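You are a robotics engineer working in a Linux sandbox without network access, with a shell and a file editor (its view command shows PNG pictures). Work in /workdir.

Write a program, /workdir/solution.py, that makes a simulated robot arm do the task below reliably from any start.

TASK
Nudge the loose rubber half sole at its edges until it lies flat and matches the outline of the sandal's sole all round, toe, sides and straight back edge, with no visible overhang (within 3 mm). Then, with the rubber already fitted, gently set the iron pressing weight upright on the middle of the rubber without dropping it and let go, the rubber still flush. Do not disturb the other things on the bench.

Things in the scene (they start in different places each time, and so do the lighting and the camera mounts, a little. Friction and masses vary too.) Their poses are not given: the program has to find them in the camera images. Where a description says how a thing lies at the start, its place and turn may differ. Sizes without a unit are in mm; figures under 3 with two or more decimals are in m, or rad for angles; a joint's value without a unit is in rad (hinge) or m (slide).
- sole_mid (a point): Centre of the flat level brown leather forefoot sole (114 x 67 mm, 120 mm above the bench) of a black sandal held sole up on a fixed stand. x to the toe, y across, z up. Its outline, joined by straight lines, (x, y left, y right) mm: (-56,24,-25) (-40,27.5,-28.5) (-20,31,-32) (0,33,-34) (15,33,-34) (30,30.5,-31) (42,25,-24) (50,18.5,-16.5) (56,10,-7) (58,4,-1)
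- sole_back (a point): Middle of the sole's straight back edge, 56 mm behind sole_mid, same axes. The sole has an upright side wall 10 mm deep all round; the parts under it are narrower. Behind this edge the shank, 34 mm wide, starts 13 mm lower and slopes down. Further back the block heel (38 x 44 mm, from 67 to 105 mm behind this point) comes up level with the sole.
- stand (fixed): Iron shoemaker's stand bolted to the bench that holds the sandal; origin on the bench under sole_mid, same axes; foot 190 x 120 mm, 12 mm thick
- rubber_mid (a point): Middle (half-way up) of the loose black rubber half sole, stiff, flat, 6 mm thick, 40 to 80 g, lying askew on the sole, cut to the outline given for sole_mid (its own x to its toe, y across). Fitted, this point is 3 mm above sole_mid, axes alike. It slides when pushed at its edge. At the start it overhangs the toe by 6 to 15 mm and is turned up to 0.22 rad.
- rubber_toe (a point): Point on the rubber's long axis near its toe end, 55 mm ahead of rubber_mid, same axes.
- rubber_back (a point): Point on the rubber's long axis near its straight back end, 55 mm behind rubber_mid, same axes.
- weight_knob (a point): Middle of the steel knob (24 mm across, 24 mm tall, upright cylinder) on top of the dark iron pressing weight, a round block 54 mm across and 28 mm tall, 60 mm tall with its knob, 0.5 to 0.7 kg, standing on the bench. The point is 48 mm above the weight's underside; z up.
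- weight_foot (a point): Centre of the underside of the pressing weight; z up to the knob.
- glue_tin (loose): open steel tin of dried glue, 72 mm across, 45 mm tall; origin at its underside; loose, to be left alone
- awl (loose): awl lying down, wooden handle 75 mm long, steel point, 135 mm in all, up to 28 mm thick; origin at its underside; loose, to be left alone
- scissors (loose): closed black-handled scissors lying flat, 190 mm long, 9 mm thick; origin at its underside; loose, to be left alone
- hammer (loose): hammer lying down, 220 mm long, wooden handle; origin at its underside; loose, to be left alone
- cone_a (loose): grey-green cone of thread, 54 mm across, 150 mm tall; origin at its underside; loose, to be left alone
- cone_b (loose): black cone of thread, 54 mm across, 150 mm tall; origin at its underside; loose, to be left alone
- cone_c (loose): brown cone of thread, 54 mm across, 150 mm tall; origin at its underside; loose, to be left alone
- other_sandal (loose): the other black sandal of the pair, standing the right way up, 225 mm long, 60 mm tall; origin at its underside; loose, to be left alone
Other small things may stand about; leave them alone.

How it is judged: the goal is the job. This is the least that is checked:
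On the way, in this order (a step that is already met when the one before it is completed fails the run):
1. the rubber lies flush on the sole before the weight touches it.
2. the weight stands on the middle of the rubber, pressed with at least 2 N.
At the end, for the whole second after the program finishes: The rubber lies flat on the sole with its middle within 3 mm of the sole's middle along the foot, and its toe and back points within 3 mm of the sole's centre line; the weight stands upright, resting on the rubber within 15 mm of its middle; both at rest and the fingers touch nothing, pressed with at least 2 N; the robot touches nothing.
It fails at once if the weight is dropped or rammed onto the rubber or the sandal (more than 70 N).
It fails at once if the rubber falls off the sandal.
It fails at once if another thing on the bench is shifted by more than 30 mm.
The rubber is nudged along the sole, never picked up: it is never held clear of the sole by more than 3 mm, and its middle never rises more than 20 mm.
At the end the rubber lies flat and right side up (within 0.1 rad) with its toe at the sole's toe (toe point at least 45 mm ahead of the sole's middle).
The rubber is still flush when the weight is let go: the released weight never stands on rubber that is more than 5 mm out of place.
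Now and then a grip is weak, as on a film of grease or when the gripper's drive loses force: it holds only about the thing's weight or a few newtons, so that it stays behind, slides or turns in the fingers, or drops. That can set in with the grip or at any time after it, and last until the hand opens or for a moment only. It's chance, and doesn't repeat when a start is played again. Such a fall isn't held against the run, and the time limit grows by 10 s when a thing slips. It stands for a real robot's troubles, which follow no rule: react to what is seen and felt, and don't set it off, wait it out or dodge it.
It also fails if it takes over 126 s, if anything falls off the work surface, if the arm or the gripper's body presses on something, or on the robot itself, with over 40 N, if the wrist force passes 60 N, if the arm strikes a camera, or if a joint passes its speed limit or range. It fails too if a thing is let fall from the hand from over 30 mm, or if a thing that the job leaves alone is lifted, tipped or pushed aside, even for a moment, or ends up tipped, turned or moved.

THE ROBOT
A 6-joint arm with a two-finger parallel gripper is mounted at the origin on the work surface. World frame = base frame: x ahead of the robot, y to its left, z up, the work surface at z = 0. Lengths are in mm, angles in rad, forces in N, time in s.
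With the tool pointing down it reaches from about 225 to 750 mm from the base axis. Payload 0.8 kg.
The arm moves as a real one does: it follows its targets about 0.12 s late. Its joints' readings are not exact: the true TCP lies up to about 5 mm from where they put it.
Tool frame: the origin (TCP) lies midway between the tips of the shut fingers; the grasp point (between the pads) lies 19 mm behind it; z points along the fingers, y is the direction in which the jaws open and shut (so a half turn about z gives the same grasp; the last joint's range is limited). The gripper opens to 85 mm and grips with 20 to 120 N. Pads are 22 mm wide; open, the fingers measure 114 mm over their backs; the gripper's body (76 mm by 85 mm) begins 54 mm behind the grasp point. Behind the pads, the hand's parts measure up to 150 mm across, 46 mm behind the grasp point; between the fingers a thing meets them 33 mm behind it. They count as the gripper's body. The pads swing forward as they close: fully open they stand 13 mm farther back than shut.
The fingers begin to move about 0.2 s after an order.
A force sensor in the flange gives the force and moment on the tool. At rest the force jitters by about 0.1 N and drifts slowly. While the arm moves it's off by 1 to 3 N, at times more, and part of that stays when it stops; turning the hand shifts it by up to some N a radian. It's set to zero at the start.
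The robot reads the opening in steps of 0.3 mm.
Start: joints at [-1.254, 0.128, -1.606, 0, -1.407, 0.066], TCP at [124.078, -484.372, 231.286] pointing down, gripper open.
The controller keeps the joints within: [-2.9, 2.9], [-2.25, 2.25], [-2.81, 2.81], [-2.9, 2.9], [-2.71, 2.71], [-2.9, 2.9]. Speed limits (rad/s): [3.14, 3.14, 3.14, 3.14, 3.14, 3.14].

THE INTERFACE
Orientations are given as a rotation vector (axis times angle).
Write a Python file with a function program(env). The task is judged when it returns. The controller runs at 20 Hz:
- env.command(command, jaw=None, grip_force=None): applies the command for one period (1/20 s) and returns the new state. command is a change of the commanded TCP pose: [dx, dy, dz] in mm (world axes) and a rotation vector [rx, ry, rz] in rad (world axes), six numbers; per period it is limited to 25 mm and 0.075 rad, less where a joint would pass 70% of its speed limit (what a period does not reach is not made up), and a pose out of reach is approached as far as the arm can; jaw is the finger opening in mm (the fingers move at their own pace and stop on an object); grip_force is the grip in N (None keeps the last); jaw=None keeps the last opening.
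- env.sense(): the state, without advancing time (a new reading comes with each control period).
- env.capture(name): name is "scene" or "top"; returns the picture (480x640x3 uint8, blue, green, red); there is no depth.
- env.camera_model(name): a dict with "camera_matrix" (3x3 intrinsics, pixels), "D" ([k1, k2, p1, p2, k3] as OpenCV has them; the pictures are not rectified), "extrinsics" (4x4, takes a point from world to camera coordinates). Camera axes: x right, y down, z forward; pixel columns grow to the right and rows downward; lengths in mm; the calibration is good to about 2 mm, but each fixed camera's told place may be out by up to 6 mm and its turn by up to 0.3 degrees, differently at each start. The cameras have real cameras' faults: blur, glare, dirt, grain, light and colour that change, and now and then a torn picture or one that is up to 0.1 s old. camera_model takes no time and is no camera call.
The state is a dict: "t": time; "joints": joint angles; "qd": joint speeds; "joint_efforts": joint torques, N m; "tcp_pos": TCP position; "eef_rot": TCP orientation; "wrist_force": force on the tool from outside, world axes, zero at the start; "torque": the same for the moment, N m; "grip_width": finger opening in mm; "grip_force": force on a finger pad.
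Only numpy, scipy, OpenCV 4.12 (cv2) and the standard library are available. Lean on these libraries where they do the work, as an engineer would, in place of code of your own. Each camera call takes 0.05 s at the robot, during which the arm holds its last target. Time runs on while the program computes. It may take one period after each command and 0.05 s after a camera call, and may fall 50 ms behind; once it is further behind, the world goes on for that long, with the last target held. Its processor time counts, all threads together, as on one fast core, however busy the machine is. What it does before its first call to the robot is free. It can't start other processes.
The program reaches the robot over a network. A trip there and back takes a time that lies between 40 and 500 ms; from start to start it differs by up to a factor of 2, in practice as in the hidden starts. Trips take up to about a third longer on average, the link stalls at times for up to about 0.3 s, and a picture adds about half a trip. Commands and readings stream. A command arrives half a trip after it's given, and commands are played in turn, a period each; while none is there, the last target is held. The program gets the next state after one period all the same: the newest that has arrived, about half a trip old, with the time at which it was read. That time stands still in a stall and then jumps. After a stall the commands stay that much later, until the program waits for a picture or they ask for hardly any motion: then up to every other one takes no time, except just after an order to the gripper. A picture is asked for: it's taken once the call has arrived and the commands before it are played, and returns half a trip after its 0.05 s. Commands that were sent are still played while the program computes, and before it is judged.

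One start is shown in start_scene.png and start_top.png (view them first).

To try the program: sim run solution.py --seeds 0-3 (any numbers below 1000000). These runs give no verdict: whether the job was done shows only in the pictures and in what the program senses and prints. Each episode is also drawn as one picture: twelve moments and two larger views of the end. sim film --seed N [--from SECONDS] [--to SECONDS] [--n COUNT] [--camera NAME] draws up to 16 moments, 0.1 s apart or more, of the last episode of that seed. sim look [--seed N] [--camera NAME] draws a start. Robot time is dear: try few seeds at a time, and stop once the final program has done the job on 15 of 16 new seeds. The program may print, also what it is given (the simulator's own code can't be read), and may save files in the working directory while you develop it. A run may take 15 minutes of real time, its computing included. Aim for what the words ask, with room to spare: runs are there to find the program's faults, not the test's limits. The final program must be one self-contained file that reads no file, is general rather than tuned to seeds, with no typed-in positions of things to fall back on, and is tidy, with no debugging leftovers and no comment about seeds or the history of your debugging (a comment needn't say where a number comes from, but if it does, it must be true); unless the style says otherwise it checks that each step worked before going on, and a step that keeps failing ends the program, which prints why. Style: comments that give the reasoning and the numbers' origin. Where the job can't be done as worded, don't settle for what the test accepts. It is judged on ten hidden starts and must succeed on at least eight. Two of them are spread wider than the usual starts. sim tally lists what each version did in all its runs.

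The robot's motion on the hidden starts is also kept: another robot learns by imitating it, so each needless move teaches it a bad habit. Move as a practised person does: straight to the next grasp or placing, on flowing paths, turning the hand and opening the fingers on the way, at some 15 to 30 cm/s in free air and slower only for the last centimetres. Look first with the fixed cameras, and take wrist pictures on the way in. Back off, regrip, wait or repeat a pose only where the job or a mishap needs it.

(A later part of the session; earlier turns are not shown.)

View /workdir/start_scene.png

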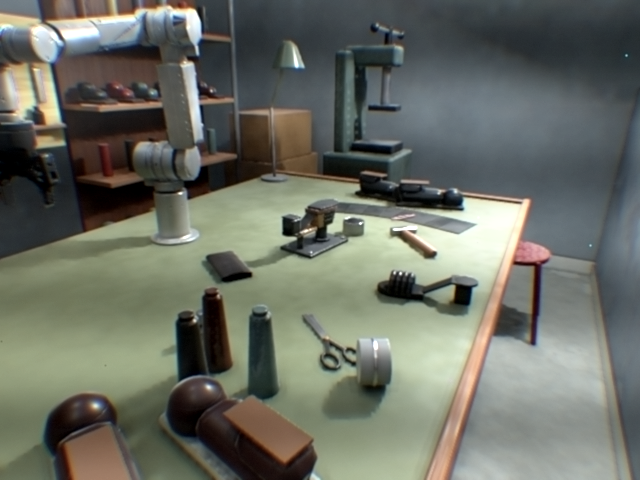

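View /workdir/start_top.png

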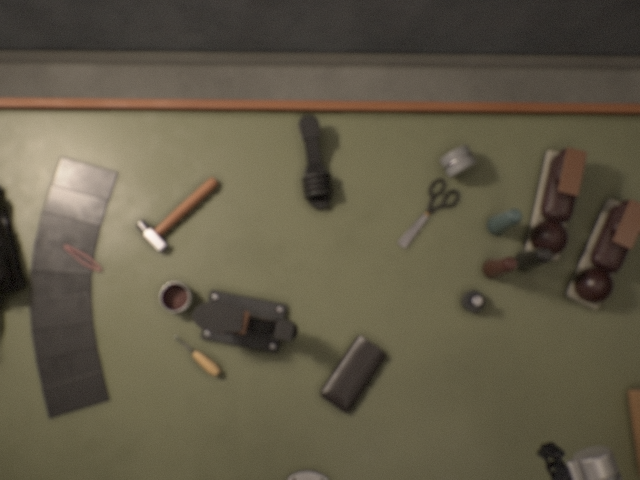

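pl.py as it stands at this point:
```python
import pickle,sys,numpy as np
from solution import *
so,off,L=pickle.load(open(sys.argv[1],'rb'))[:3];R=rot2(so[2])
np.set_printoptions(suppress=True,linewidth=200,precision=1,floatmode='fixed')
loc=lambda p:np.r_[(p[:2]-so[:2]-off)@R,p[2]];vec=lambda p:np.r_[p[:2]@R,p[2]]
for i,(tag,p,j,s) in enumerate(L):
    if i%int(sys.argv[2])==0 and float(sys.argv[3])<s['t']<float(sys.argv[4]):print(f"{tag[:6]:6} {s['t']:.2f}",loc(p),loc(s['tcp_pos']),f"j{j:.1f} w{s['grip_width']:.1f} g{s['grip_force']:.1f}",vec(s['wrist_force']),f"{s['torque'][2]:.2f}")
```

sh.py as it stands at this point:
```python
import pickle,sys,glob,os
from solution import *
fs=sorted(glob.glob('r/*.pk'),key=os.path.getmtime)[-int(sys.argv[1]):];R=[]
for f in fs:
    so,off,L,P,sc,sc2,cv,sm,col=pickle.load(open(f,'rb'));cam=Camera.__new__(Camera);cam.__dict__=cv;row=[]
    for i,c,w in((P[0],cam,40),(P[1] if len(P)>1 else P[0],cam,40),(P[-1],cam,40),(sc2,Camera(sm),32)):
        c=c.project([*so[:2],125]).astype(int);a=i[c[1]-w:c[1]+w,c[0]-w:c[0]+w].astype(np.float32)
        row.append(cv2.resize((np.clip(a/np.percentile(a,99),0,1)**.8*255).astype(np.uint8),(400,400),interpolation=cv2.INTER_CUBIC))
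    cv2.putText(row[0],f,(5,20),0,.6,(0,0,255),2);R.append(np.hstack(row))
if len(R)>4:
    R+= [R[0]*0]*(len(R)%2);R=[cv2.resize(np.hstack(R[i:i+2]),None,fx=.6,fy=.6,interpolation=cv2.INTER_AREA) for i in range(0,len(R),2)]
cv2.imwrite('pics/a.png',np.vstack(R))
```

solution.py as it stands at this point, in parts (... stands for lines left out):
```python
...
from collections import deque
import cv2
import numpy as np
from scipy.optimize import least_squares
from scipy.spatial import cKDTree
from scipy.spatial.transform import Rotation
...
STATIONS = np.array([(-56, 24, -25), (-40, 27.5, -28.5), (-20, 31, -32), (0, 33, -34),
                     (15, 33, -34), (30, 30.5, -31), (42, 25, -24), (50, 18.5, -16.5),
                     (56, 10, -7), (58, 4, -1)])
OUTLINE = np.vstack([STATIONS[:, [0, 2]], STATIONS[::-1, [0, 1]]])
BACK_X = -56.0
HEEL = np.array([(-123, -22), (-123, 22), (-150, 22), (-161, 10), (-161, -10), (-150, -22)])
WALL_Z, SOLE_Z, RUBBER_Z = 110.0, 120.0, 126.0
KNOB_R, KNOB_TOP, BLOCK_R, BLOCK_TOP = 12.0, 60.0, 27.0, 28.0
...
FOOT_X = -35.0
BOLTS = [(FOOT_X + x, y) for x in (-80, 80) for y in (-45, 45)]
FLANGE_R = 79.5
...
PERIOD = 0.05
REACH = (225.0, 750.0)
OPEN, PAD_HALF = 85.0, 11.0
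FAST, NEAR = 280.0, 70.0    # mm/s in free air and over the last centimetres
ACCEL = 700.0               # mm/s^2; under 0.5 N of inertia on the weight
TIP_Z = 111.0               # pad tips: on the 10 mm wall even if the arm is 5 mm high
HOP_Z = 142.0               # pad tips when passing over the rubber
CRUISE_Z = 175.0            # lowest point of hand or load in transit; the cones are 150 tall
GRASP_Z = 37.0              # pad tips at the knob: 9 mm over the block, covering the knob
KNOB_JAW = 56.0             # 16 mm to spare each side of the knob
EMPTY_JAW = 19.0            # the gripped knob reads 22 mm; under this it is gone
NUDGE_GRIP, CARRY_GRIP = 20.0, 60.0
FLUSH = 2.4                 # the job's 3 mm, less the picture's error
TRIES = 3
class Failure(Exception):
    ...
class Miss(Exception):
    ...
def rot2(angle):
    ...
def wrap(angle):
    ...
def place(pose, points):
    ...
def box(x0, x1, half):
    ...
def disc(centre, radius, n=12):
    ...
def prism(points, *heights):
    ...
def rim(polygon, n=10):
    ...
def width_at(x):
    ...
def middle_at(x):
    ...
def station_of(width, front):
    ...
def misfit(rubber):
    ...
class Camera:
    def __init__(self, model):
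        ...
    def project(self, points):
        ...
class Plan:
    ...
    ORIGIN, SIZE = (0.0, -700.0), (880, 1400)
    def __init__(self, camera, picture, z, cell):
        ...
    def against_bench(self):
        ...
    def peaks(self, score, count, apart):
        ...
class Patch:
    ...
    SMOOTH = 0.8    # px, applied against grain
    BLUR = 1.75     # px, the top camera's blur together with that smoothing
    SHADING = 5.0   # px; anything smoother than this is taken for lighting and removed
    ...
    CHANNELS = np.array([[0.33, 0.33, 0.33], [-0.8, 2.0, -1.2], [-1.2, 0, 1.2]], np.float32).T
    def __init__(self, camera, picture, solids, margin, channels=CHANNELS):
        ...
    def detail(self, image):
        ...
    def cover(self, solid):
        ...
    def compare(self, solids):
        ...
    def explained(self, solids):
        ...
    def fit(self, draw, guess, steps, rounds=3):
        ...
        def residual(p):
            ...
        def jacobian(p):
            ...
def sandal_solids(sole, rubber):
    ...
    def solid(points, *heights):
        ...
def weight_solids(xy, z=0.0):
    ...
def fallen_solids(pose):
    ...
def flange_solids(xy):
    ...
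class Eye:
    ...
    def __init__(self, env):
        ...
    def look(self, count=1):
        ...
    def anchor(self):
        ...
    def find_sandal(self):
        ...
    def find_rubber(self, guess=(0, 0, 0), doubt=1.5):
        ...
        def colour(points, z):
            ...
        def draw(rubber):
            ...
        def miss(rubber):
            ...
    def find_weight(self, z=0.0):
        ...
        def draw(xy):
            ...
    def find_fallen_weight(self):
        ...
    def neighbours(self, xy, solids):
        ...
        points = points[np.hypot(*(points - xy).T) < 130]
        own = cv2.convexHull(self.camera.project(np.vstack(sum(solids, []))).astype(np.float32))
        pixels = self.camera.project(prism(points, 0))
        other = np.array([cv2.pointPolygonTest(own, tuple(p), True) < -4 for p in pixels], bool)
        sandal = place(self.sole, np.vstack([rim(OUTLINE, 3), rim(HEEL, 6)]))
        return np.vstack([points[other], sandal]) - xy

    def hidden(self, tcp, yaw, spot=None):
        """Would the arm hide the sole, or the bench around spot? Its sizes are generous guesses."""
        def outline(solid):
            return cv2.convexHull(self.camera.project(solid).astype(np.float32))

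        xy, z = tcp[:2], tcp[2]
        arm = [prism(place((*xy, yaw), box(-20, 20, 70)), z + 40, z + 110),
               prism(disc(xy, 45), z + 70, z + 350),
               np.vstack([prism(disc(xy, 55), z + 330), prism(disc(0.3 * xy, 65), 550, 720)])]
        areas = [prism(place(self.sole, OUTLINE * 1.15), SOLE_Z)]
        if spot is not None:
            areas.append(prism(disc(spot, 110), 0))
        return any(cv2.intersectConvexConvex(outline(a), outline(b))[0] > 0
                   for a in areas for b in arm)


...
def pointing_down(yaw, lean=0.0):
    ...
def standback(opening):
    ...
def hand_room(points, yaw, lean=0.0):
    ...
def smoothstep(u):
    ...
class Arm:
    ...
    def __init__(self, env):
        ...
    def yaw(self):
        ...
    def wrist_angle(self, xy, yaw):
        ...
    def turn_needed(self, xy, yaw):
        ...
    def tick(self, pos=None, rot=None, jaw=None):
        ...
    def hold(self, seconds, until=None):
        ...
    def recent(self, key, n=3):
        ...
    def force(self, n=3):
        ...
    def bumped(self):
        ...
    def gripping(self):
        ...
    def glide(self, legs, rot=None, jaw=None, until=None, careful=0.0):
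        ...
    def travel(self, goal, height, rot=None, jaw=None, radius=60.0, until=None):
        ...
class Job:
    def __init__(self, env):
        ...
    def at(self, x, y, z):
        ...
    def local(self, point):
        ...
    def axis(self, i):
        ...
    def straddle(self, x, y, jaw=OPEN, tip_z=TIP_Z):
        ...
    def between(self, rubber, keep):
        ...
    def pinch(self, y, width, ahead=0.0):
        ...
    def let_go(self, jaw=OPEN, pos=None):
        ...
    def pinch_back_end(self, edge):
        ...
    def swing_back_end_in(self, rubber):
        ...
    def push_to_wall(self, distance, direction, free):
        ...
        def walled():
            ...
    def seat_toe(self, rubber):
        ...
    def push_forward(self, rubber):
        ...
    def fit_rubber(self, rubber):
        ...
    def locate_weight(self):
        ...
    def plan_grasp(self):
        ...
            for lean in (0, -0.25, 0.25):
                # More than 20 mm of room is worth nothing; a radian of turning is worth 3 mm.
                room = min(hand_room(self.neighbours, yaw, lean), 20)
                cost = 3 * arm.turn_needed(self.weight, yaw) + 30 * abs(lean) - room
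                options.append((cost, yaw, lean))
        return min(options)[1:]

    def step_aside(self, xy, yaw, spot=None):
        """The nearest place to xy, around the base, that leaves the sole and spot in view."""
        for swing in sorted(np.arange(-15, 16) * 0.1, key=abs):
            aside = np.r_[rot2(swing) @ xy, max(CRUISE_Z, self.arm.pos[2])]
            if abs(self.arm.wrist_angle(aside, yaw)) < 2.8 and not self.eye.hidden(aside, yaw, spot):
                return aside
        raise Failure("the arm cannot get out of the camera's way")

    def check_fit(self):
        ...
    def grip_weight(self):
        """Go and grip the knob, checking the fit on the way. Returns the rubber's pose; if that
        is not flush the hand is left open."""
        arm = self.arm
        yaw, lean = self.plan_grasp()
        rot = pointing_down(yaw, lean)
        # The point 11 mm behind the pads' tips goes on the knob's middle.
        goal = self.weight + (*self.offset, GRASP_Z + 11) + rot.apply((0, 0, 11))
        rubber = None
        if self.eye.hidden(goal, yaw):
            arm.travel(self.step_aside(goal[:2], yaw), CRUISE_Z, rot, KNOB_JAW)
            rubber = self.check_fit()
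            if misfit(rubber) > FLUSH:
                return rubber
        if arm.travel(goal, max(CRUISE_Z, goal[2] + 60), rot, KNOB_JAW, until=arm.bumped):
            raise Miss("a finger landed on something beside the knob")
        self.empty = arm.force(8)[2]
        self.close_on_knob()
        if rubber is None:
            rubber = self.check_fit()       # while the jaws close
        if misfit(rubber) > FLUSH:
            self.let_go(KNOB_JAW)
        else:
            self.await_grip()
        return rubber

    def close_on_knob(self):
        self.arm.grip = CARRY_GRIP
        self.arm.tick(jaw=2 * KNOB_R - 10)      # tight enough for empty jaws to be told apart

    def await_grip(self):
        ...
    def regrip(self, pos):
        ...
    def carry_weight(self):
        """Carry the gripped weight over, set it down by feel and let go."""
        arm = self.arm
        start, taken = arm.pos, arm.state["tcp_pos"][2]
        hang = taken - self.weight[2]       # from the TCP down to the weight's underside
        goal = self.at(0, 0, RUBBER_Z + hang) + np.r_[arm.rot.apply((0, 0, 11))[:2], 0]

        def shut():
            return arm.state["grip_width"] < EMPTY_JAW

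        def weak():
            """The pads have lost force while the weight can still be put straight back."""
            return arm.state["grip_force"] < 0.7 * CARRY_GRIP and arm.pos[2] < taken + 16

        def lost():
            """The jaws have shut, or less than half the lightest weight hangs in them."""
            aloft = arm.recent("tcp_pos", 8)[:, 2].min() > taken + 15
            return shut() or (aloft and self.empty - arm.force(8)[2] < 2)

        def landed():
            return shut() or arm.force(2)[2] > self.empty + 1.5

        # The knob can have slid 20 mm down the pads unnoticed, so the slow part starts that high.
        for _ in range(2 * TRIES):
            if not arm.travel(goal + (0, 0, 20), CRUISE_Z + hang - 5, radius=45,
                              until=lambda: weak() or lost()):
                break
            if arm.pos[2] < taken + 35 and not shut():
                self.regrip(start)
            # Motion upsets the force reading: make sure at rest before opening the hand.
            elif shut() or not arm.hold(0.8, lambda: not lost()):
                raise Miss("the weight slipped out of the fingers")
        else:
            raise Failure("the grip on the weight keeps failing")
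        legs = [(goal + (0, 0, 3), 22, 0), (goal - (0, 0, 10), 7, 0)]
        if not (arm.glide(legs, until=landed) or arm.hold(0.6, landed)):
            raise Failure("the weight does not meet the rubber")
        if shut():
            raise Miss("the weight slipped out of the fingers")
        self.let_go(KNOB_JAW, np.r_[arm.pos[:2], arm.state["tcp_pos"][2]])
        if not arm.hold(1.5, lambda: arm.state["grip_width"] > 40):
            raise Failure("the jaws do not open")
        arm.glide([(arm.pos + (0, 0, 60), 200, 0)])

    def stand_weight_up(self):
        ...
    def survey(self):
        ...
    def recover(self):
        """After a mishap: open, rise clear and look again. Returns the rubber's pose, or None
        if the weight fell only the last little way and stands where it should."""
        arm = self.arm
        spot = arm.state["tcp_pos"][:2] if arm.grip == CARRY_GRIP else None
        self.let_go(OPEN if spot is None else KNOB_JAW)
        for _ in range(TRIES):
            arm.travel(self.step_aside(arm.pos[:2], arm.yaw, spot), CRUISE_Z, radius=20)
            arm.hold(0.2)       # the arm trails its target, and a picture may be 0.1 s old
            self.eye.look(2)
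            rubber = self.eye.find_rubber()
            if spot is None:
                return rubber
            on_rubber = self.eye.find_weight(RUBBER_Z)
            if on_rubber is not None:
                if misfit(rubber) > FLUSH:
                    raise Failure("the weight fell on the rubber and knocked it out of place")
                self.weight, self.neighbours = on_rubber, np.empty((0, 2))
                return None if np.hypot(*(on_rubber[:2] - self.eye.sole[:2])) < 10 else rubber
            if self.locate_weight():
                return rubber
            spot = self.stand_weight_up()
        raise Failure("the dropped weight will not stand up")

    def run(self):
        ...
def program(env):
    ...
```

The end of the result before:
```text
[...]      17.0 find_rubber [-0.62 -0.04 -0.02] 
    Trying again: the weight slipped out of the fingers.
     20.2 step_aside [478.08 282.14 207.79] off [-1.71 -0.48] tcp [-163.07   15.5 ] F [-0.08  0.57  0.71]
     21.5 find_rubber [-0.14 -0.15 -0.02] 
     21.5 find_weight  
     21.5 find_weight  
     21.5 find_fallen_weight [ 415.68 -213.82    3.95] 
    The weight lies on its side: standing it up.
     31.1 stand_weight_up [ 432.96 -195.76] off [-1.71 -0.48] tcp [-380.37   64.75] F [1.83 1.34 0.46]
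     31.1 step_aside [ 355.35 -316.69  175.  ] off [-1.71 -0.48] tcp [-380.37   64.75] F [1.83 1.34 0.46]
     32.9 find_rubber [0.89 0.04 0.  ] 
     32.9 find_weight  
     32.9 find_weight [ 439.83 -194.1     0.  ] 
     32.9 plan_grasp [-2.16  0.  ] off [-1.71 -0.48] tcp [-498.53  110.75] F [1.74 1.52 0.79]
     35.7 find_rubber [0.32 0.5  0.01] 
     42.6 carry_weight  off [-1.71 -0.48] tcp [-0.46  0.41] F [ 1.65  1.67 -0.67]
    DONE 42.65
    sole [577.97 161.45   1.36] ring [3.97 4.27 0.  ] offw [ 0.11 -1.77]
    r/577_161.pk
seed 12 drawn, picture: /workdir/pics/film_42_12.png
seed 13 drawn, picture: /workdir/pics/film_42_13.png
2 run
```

```bash
cd /workdir; python3 pl.py r/577_161.pk 4 25.5 31.5; python3 - <<'E'
import pickle,cv2,numpy as np
P=pickle.load(open('/workdir/r/593_211.pk','rb'))[3]
cv2.imwrite('/workdir/pics/a.png',np.hstack([P[0],P[2],P[-1]]))
E
sim film --seed 13 --from 26 --to 32 --n 12 --camera scene
```

View /workdir/pics/a.png

```text
stand_ 25.62 [-359.2   88.2  178.0] [-251.5   96.7  186.1] j44.3 w47.3 g0.0 [ 0.4 -1.4 -0.9] -0.00
stand_ 25.81 [-394.8   85.5  161.9] [-302.1   93.5  182.5] j44.0 w45.9 g0.0 [ 1.4 -1.9  1.6] -0.02
stand_ 26.02 [-410.0   84.3  126.7] [-359.4   89.0  178.0] j44.0 w44.5 g0.0 [ 1.5 -1.1  0.1] 0.00
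stand_ 26.23 [-410.6   84.2   73.7] [-395.0   85.5  162.1] j44.0 w44.2 g0.0 [ 1.4 -1.9 -0.2] 0.00
stand_ 26.42 [-410.6   84.2   33.9] [-409.8   83.7  128.6] j44.0 w43.8 g0.0 [ 2.7 -0.1  1.4] 0.04
stand_ 26.61 [-410.6   84.2   17.4] [-411.2   83.7   79.0] j44.0 w43.8 g0.0 [ 2.6 -0.8 -0.0] 0.01
stand_ 26.82 [-410.6   84.2    6.2] [-410.9   84.8   35.0] j44.0 w43.8 g0.0 [ 2.7 -1.8 -1.0] 0.01
stand_ 26.89 [-410.6   84.2    6.0] [-410.9   84.8   27.9] j14.0 w43.8 g0.0 [ 2.3 -1.8 -0.1] 0.00
stand_ 27.23 [-410.6   84.2    6.0] [-411.1   84.4    8.2] j14.0 w43.8 g0.0 [ 1.9 -1.7  0.1] -0.01
stand_ 27.41 [-410.6   84.2    6.0] [-411.2   83.9    6.9] j14.0 w43.8 g0.0 [ 2.4 -1.3  0.3] 0.02
stand_ 27.61 [-410.6   84.2    6.0] [-411.2   84.1    6.6] j14.0 w24.4 g0.1 [ 2.3 -1.4  0.6] 0.01
stand_ 27.82 [-410.6   84.2    6.9] [-411.2   83.9    6.6] j14.0 w22.6 g22.3 [ 1.9 -2.3  2.0] -0.04
stand_ 28.02 [-410.6   84.2   20.0] [-411.2   83.9    6.6] j14.0 w22.6 g22.3 [ 1.6 -2.1  2.7] -0.06
stand_ 28.23 [-410.5   84.1   33.9] [-411.1   84.2    7.0] j14.0 w22.6 g22.1 [ 1.9 -3.1 -1.0] -0.07
stand_ 28.43 [-407.6   82.4   45.8] [-410.5   85.8   18.6] j14.0 w22.6 g21.1 [ 2.1 -1.4 -3.5] -0.02
stand_ 28.62 [-400.9   78.3   54.9] [-410.7   84.4   33.1] j14.0 w22.6 g21.3 [ 2.3 -1.9 -4.9] -0.02
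stand_ 28.80 [-390.8   72.1   61.6] [-408.5   82.7   44.4] j14.0 w22.6 g21.3 [ 2.5 -1.3 -4.8] -0.02
stand_ 29.00 [-380.7   65.9   67.6] [-402.5   79.1   53.6] j14.0 w22.6 g20.5 [ 2.1 -1.5 -4.8] -0.02
stand_ 29.23 [-379.9   65.5   67.0] [-391.6   72.8   61.3] j14.0 w22.6 g19.9 [ 1.4 -0.9 -6.5] 0.02
stand_ 29.43 [-379.9   65.5   64.0] [-381.7   66.1   67.5] j14.0 w22.6 g19.9 [ 2.7 -1.7 -6.2] 0.00
stand_ 29.62 [-379.9   65.5   61.0] [-380.0   65.1   68.3] j14.0 w22.6 g19.9 [ 1.6 -1.2 -6.1] -0.01
stand_ 29.82 [-379.9   65.5   58.0] [-380.1   64.8   65.3] j14.0 w22.6 g19.9 [ 1.9 -1.4 -5.6] 0.01
stand_ 30.02 [-379.9   65.5   55.0] [-380.0   65.2   61.7] j14.0 w22.6 g19.9 [ 1.9 -1.3 -5.5] -0.01
stand_ 30.21 [-379.9   65.5   52.0] [-380.0   65.2   58.9] j14.0 w22.6 g19.9 [ 2.1 -1.4 -5.4] -0.02
stand_ 30.42 [-379.9   65.5   49.0] [-380.1   64.7   56.7] j14.0 w22.6 g20.8 [ 4.2 -0.9  5.6] -0.01
let_go 30.62 [-379.9   65.5   49.0] [-380.4   62.6   55.9] j56.0 w22.6 g21.9 [ 6.2 -0.8 16.6] -0.02
stand_ 30.80 [-379.9   65.5   49.0] [-380.6   60.6   54.8] j56.0 w22.6 g22.5 [ 5.8 -2.6 17.2] 0.01
stand_ 31.02 [-379.9   65.5   49.0] [-380.4   64.1   50.3] j56.0 w35.8 g0.0 [ 1.7 -1.2  0.3] -0.01
recove 31.19 [-379.9   65.5   52.5] [-380.4   64.9   49.6] j56.0 w56.0 g0.0 [ 2.0 -1.8  0.5] -0.01
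recove 31.43 [-379.9   65.5   80.5] [-380.4   65.2   49.5] j56.0 w56.0 g0.0 [ 1.9 -1.7  0.2] -0.02
picture: /workdir/pics/part_0_13.png
```

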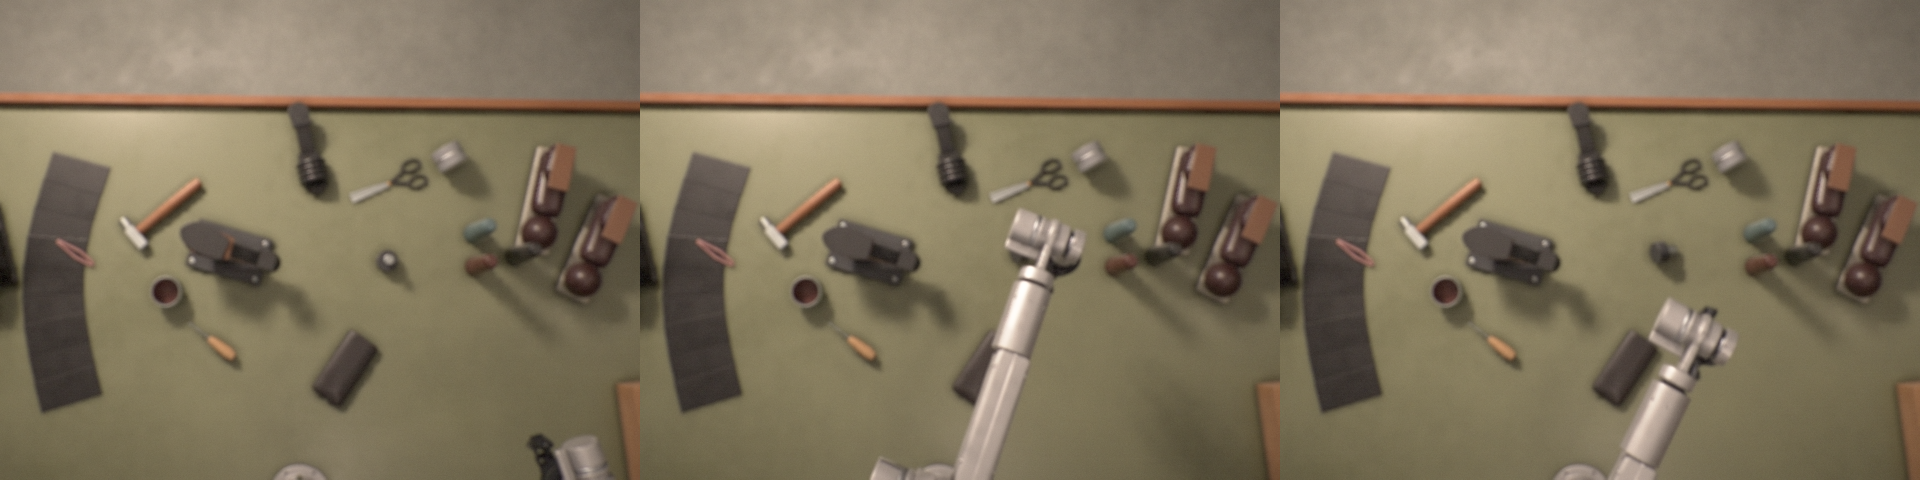

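```bash
cd /workdir; python3 - <<'E'
s=open('solution.py').read()
def rep(a,b):
    global s
    assert a in s,a
    s=s.replace(a,b)
rep('''    def hidden(self, tcp, yaw, spot=None):
        """Would the arm hide the sole, or the bench around spot? Its sizes are generous guesses."""''','''    def hidden(self, tcp, yaw, spots=()):
        """Would the arm hide the sole, or the bench around and between the spots?

        The arm's sizes are generous guesses.
        """
''')
rep('''        """

        def outline''','''        """
        def outline''')
rep('''        if spot is not None:
            areas.append(prism(disc(spot, 110), 0))''','''        if spots:
            areas.append(prism(np.vstack([disc(spot, 110) for spot in spots]), 0))''')
rep("def step_aside(self, xy, yaw, spot=None):","def step_aside(self, xy, yaw, spots=()):")
rep("leaves the sole and spot in view","leaves the sole and spots in view")
rep("            if abs(self.arm.wrist_angle(aside, yaw)) < 2.8 and not self.eye.hidden(aside, yaw, spot):","            wrist_free = abs(self.arm.wrist_angle(aside, yaw)) < 2.8\n            if wrist_free and not self.eye.hidden(aside, yaw, spots):")
rep('''        spot = arm.state["tcp_pos"][:2] if arm.grip == CARRY_GRIP else None
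        self.let_go(OPEN if spot is None else KNOB_JAW)''','''        # A weight that was being carried can have come down anywhere along the way.
        spots = [self.weight[:2], arm.state["tcp_pos"][:2]] if arm.grip == CARRY_GRIP else []
        self.let_go(KNOB_JAW if spots else OPEN)''')
rep("arm.yaw, spot), CRUISE_Z","arm.yaw, spots), CRUISE_Z")
rep("            if spot is None:\n","            if not spots:\n")
rep("spot = self.stand_weight_up()","spots = [self.stand_weight_up()]")
rep('''        if not (arm.glide(legs, until=landed) or arm.hold(0.6, landed)):
''','''        # A weak grip slides down the knob without pressing, but its load has gone all the same.
        if not (arm.glide(legs, until=landed) or arm.hold(0.6, lost)):
''')
rep('''            raise Miss("a finger landed on something beside the knob")''','''            raise Miss("a finger landed on something beside the knob")''')
# the grip is set on the way in, so that a bump at the knob also makes recover() look for the weight
rep('''        if arm.travel(goal, max(CRUISE_Z''','''        arm.grip = CARRY_GRIP
        if arm.travel(goal, max(CRUISE_Z''')
open('solution.py','w').write(s)
E
f(){ cut -c1-120 | grep -v -e swing_ -e printed -e pinch -e drawn -e plan_ -e push_ -e sole; }
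(cat solution.py tail.py; sed 's/COND/d>25/' fault.py) > devf1.py
(cat solution.py tail.py; sed 's/COND/D<6 and self.pos[2]<196/; s/F\[0\]<8/F[0]<24/g' fault.py) > devf2.py
(cat solution.py tail.py; cat <<'E'
_c=Job.carry_weight
def cw(self):
    self.arm.grip=20.;self.arm.hold(.4);_c(self)
Job.carry_weight=cw
E
) > devf3.py
sim run devf1.py --seeds 12 | f; sim run devf2.py --seeds 15 | f; sim run devf3.py --seeds 16 | f; python3 sh.py 3
```

View /workdir/pics/a.png

```text
seed 12: ran (40.51 s, 3.03 s of it while the program computed)
  peaks (forces smoothed over 0.04 s; joint_speed as a share of its limit): {'wrist_N': 10.16, 'joint_speed': 0.31}
      0.0 find_sandal [ 8.05 -1.97 -0.19] 
      0.0 find_rubber [ 9.25 -1.69 -0.14] 
      0.0 find_weight [ 562.94 -209.67    0.  ] 
     17.3 find_rubber [-0.58  0.04 -0.  ] 
    Trying again: the weight slipped out of the fingers.
     20.3 step_aside [486.83 325.53 207.88] off [ 0.89 -1.  ] tcp [-202.61  -43.27] F [ 0.18 -0.15  0.94]
     21.9 find_rubber [-0.56 -0.    0.  ] 
     21.9 find_weight  
     21.9 find_weight  
     21.9 find_fallen_weight [ 589.84 -222.61    4.94] 
    The weight lies on its side: standing it up.
     31.8 stand_weight_up [ 584.25 -198.24] off [ 0.89 -1.  ] tcp [-396.74 -105.  ] F [-0.65 -0.03  0.35]
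     31.8 step_aside [ 534.52 -310.04  175.  ] off [ 0.89 -1.  ] tcp [-396.74 -105.  ] F [-0.65 -0.03  0.35]
     33.6 find_rubber [-0.56  0.04 -0.  ] 
     33.6 find_weight  
     33.6 find_weight  
     33.6 find_fallen_weight [ 591.51 -220.49    4.96] 
    STOPPED the dropped weight lies too close to other things to be stood up
    r/593_211.pk
1 run
seed 15: ran (27.72 s, 1.11 s of it while the program computed)
  peaks (forces smoothed over 0.04 s; joint_speed as a share of its limit): {'wrist_N': 54.99, 'joint_speed': 0.31}
      0.0 find_sandal [ 8.98 -0.5  -0.17] 
      0.0 find_rubber [ 9.55  0.06 -0.16] 
      0.0 find_weight [ 462.3 -256.2    0. ] 
     16.3 find_rubber [-0.1   0.14  0.01] 
    STOPPED the jaws do not open
    r/470_-6.pk
1 run
seed 16: ran (27.94 s, 1.08 s of it while the program computed)
  peaks (forces smoothed over 0.04 s; joint_speed as a share of its limit): {'wrist_N': 17.1, 'joint_speed': 0.28}
      0.0 find_sandal [ 9.84 -5.72  0.14] 
      0.0 find_rubber [11.88 -6.42  0.18] 
      0.0 find_weight [ 502.05 -230.88    0.  ] 
     16.0 find_rubber [-0.11  0.86  0.01] 
     22.7 carry_weight  off [-0.75 -0.19] tcp [-0.26  0.28] F [-1.78  0.25 -0.68]
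    DONE 22.7167
    r/586_31.pk
1 run
```

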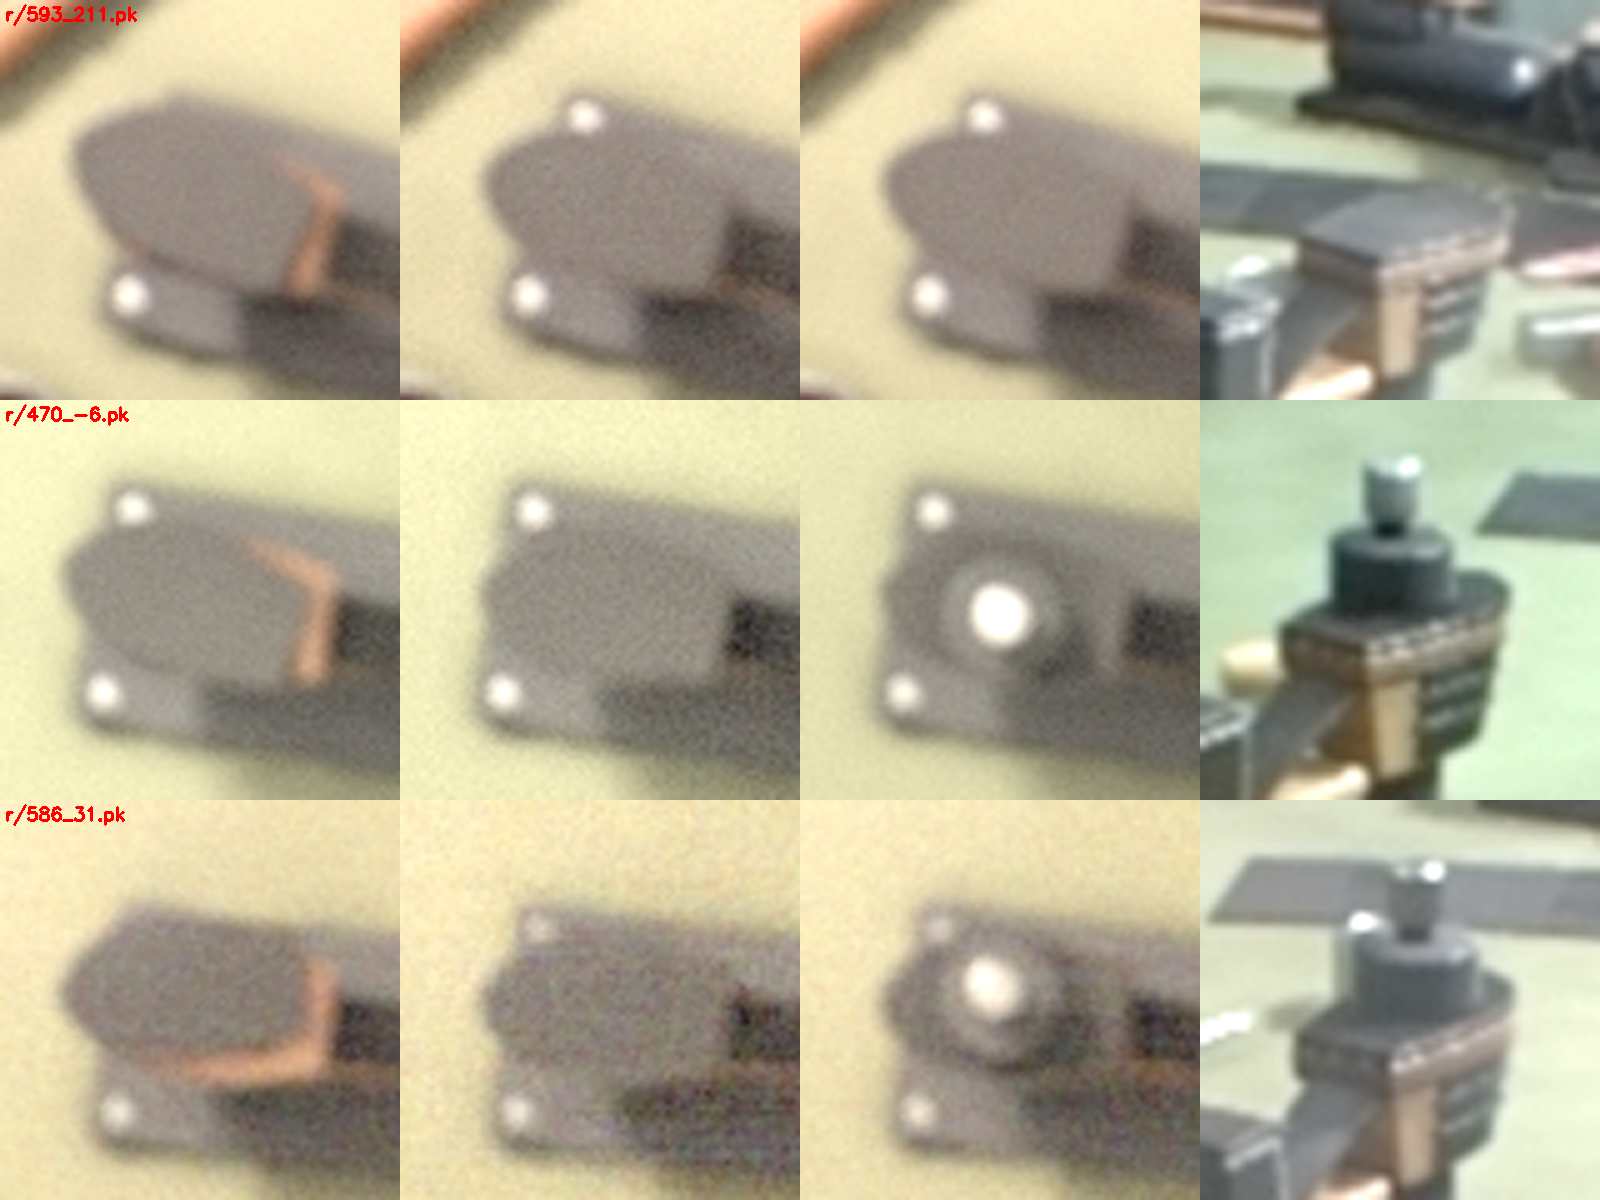

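```bash
cd /workdir; python3 pl.py r/593_211.pk 4 26.5 32; echo; python3 pl.py r/470_-6.pk 2 18.8 23; echo; python3 pl.py r/586_31.pk 3 16.2 18.5; python3 - <<'E'
import pickle,cv2,numpy as np
P=pickle.load(open('/workdir/r/593_211.pk','rb'))[3]
cv2.imwrite('/workdir/pics/a.png',np.hstack([cv2.resize(p[190:310,330:470],None,fx=5,fy=5) for p in(P[2],P[3])]))
E
```

View /workdir/pics/a.png

```text
stand_ 26.59 [-427.6 -122.2   42.4] [-423.8 -120.4  142.9] j44.0 w43.8 g0.0 [-0.8  0.8  1.8] -0.00
stand_ 26.79 [-427.6 -122.2   21.4] [-427.7 -123.1   96.6] j44.0 w43.8 g0.0 [-0.8 -0.6  0.1] -0.01
stand_ 26.99 [-427.6 -122.2    7.7] [-427.7 -122.0   47.3] j44.0 w43.8 g0.0 [ 0.5  0.2 -0.5] 0.02
stand_ 27.18 [-427.6 -122.2    6.0] [-427.7 -122.2   24.2] j14.0 w43.8 g0.0 [0.1 1.0 0.6] 0.01
stand_ 27.38 [-427.6 -122.2    6.0] [-427.8 -122.8   10.9] j14.0 w43.8 g0.0 [ 0.1  0.3 -0.0] -0.00
stand_ 27.58 [-427.6 -122.2    6.0] [-427.8 -122.3    6.6] j14.0 w43.8 g0.0 [-0.2  0.8  0.3] 0.01
stand_ 27.77 [-427.6 -122.2    6.0] [-428.0 -122.5    6.6] j14.0 w22.6 g22.9 [0.1 1.9 1.9] 0.01
stand_ 27.95 [-427.6 -122.2    9.5] [-428.0 -122.5    6.6] j14.0 w22.6 g22.8 [0.5 0.5 1.3] 0.01
stand_ 28.18 [-427.6 -122.2   23.5] [-428.0 -122.6    6.6] j14.0 w22.6 g22.8 [0.1 0.6 1.6] -0.02
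stand_ 28.36 [-427.0 -121.9   37.1] [-427.9 -122.3    7.0] j14.0 w22.6 g22.6 [ 0.4 -0.7 -1.3] -0.06
stand_ 28.58 [-423.0 -119.7   48.3] [-427.8 -120.9   20.0] j14.0 w22.6 g22.0 [ 0.0  0.0 -4.6] -0.01
stand_ 28.78 [-415.2 -115.4   56.8] [-427.9 -121.9   35.3] j14.0 w22.6 g22.5 [ 0.4 -0.3 -4.9] 0.03
stand_ 28.99 [-404.5 -109.4   63.2] [-424.6 -120.8   48.1] j14.0 w22.6 g22.4 [-0.9  0.3 -5.5] -0.00
stand_ 29.15 [-396.1 -104.8   68.0] [-418.5 -117.4   55.2] j14.0 w22.6 g22.4 [-0.6  0.6 -4.9] -0.02
stand_ 29.39 [-396.1 -104.7   66.3] [-405.8 -110.2   63.0] j14.0 w22.6 g22.4 [-0.0  1.3 -4.6] 0.01
stand_ 29.59 [-396.1 -104.7   63.3] [-396.6 -105.4   68.3] j14.0 w22.6 g22.4 [ 0.6  0.6 -4.9] -0.00
stand_ 29.79 [-396.1 -104.7   60.3] [-396.0 -105.0   67.3] j14.0 w22.6 g22.4 [-0.2  0.0 -5.5] -0.03
stand_ 29.98 [-396.1 -104.7   57.3] [-396.0 -104.9   63.8] j14.0 w22.6 g22.4 [-0.3  0.2 -5.2] -0.00
stand_ 30.17 [-396.1 -104.7   54.3] [-396.0 -104.9   61.1] j14.0 w22.6 g22.4 [ 0.3  1.0 -5.6] 0.01
stand_ 30.36 [-396.1 -104.7   51.3] [-396.0 -104.9   58.2] j14.0 w22.6 g22.4 [-0.2  0.7 -5.5] -0.00
stand_ 30.57 [-396.1 -104.7   48.3] [-396.2 -104.9   55.1] j14.0 w22.6 g22.4 [-0.4  0.8 -5.3] -0.01
stand_ 30.77 [-396.1 -104.7   45.3] [-396.4 -104.9   52.0] j14.0 w22.6 g22.4 [ 0.2  1.2 -5.1] 0.02
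stand_ 30.98 [-396.1 -104.7   42.4] [-396.4 -104.9   48.9] j14.0 w22.6 g22.4 [ 0.3  1.2 -5.4] 0.01
let_go 31.19 [-396.1 -104.7   42.0] [-396.4 -104.9   46.0] j56.0 w22.6 g22.4 [-0.0  0.4 -4.3] 0.01
stand_ 31.38 [-396.1 -104.7   42.0] [-396.8 -105.6   44.2] j56.0 w22.6 g22.8 [-1.2  0.6 -0.7] 0.02
stand_ 31.59 [-396.1 -104.7   42.0] [-396.9 -105.8   43.5] j56.0 w22.6 g23.0 [-1.3  0.2  0.9] 0.01
stand_ 31.78 [-396.1 -104.7   42.0] [-396.7 -105.0   42.6] j56.0 w48.4 g0.0 [-0.3  0.5  0.4] 0.01
recove 31.98 [-396.1 -104.7   56.0] [-396.7 -105.0   42.5] j56.0 w56.0 g0.0 [-0.2  0.4  0.4] -0.01

carry_ 18.89 [-50.6  -5.6 207.9] [-183.0  -20.3  208.4] j14.0 w21.9 g58.9 [ 1.2  1.3 -4.7] 0.01
carry_ 18.99 [-29.2  -3.2 207.9] [-155.7  -16.9  208.3] j14.0 w21.9 g58.9 [-1.8  0.6 -4.7] -0.01
carry_ 19.10 [-14.6  -1.6 207.2] [-125.5  -13.7  208.4] j14.0 w21.9 g58.9 [-0.2 -0.5 -5.1] -0.01
carry_ 19.14 [ -5.6  -0.6 202.7] [-113.8  -12.4  208.5] j14.0 w21.9 g58.9 [-0.8 -0.1 -5.0] -0.00
carry_ 19.30 [ -2.2  -0.2 198.0] [-69.9  -7.5 208.5] j14.0 w21.9 g58.9 [-0.1 -0.1 -4.7] -0.01
carry_ 19.38 [ -0.6  -0.1 192.7] [-48.4  -5.1 208.5] j34.0 w21.9 g58.9 [ 0.4 -0.6 -4.5] -0.01
carry_ 19.49 [ -0.0  -0.0 186.3] [-26.3  -2.5 208.4] j34.0 w21.9 g58.9 [ 0.7 -1.4 -4.7] 0.00
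carry_ 19.55 [  0.0  -0.0 183.9] [-17.5  -1.6 207.9] j34.0 w21.9 g58.9 [ 0.6  0.6 -4.6] -0.02
carry_ 19.70 [  0.0  -0.0 182.2] [ -4.6  -0.5 202.5] j34.0 w21.9 g58.9 [ 0.3 -0.0 -4.3] -0.02
carry_ 19.81 [  0.0  -0.0 180.0] [ -1.9  -0.1 196.7] j34.0 w21.9 g58.9 [ 0.0  0.1 -4.3] -0.00
carry_ 19.89 [  0.0  -0.0 177.8] [ -1.0  -0.1 191.8] j34.0 w21.9 g58.9 [-0.3 -0.1 -4.8] 0.00
carry_ 20.00 [  0.0  -0.0 175.6] [ -0.8  -0.5 186.7] j34.0 w33.4 g0.0 [-0.1 -0.6  0.6] 0.02
carry_ 20.07 [  0.0  -0.0 173.4] [ -0.8  -0.6 185.4] j34.0 w34.1 g0.4 [ 0.0  1.1 -0.1] 0.01
carry_ 20.14 [  0.0  -0.0 171.2] [ -0.7  -0.8 184.7] j34.0 w34.1 g6.1 [ 0.5 -4.5 12.8] -0.01
let_go 20.31 [  0.0  -0.0 184.7] [ -0.7  -1.3 184.4] j34.0 w34.1 g12.6 [-0.1  7.4 25.6] -0.03
let_go 20.40 [  0.0  -0.0 184.7] [ -0.6  -1.4 184.2] j34.0 w34.1 g17.3 [-0.1 10.6 35.0] 0.01
carry_ 20.50 [  0.0  -0.0 184.7] [ -0.6  -1.6 184.1] j14.0 w34.1 g22.4 [-0.5 14.4 45.6] -0.03
carry_ 20.61 [  0.0  -0.0 184.7] [ -0.6  -1.7 183.9] j14.0 w34.1 g27.0 [-0.8 17.9 54.5] -0.04
carry_ 20.69 [  0.0  -0.0 184.7] [ -0.6  -1.3 184.9] j14.0 w34.1 g4.1 [-1.0  5.0  9.3] -0.01
carry_ 20.80 [  0.0  -0.0 184.7] [ -0.6  -0.9 185.1] j14.0 w34.1 g0.0 [-0.7 -0.7  0.7] 0.00
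carry_ 20.90 [  0.0  -0.0 184.7] [ -0.5  -0.5 185.0] j14.0 w34.1 g0.3 [-0.9 -0.7  1.4] 0.00
carry_ 20.98 [  0.0  -0.0 184.7] [ -0.5  -0.3 185.0] j14.0 w34.1 g0.3 [-1.2 -0.4  1.2] -0.03
carry_ 21.04 [  0.0  -0.0 184.7] [ -0.5   0.4 185.1] j14.0 w30.6 g7.0 [ 0.4  8.7 14.3] -0.03
carry_ 21.20 [  0.0  -0.0 184.7] [ -0.5   1.9 188.5] j14.0 w14.3 g12.6 [-0.6 12.2 26.3] -0.01
carry_ 21.29 [  0.0  -0.0 184.7] [ -0.4   1.3 188.7] j14.0 w14.3 g13.0 [-0.4 12.4 26.9] -0.04
carry_ 21.41 [  0.0  -0.0 184.7] [ -0.4   1.3 188.7] j14.0 w14.3 g13.0 [-0.6 12.4 26.8] -0.00
carry_ 21.45 [  0.0  -0.0 184.7] [ -0.4   1.3 188.7] j14.0 w14.3 g13.0 [-0.4 12.4 26.9] -0.03
carry_ 21.59 [  0.0  -0.0 184.7] [ -0.4   1.3 188.7] j14.0 w14.3 g13.0 [-0.6 12.3 26.8] -0.02
carry_ 21.68 [  0.0  -0.0 184.7] [ -0.4   1.3 188.7] j14.0 w14.3 g13.0 [-0.5 12.5 27.0] -0.00
carry_ 21.79 [  0.0  -0.0 184.7] [ -0.4   1.3 188.7] j14.0 w14.3 g13.0 [-0.4 12.5 26.8] -0.02
carry_ 21.88 [  0.0  -0.0 184.7] [ -0.4   1.3 188.7] j14.0 w14.3 g13.0 [-0.3 12.5 27.1] -0.02
       22.59 [  0.0  -0.0 188.2] [ -0.4   1.3 188.7] j14.0 w14.3 g13.0 [-0.6 12.5 26.9] -0.01
       22.67 [  0.0  -0.0 198.7] [ -0.4   1.3 188.7] j14.0 w14.3 g13.0 [-0.7 12.6 27.0] -0.02
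       22.79 [ -0.1   0.1 216.0] [ -0.4   1.3 188.7] j14.0 w14.3 g13.0 [-0.5 12.6 27.1] -0.02
       22.88 [ -2.9   2.3 236.0] [ -0.4   1.3 188.7] j14.0 w14.3 g13.0 [-0.5 12.8 26.9] -0.01

grip_w 16.52 [-271.6   46.6   37.0] [-272.1   46.5   37.6] j14.0 w50.1 g0.0 [-0.1  1.2 -0.1] 0.02
grip_w 16.67 [-271.6   46.6   37.0] [-272.2   46.5   37.6] j14.0 w27.8 g0.0 [-0.2  1.1 -0.2] 0.00
grip_w 16.80 [-271.6   46.6   37.0] [-272.3   46.5   37.9] j14.0 w21.9 g58.7 [-0.2  2.9  5.5] 0.01
       16.97 [-271.6   46.6   37.0] [-272.3   46.5   37.9] j14.0 w21.9 g58.7 [-0.3  2.6  5.3] -0.00
       17.11 [-271.6   46.6   37.0] [-272.3   46.5   37.9] j14.0 w21.9 g58.7 [-0.1  2.7  5.5] 0.02
carry_ 17.26 [-271.6   46.6   37.9] [-272.3   46.5   37.9] j14.0 w21.9 g58.7 [-0.4  3.0  5.5] 0.01
carry_ 17.42 [-271.6   46.6   51.0] [-272.3   46.5   37.9] j14.0 w21.9 g58.7 [-0.3  2.9  5.6] 0.02
carry_ 17.57 [-271.6   46.6   79.9] [-272.3   46.5   37.9] j14.0 w21.9 g58.1 [-0.9  1.2 -1.8] 0.03
carry_ 17.71 [-271.6   46.6  121.0] [-271.5   49.2   42.6] j14.0 w21.9 g57.4 [ 0.3  1.6 -8.4] 0.03
carry_ 17.85 [-271.6   46.6  160.4] [-271.6   48.3   65.2] j14.0 w21.9 g57.4 [-0.1  0.8 -7.6] 0.01
carry_ 18.01 [-266.9   45.8  187.4] [-271.7   47.6  104.9] j14.0 w21.9 g57.4 [-1.1  1.5 -6.8] 0.04
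carry_ 18.16 [-251.2   43.1  203.2] [-271.9   46.9  146.3] j14.0 w21.9 g57.5 [-1.6  1.0 -4.8] 0.03
carry_ 18.32 [-224.6   38.5  207.9] [-270.0   46.5  177.0] j14.0 w21.9 g57.5 [-0.8  0.9 -5.6] 0.02
carry_ 18.46 [-185.6   31.8  207.9] [-260.1   44.7  196.4] j14.0 w21.9 g57.5 [-1.2  1.8 -6.0] 0.06
```

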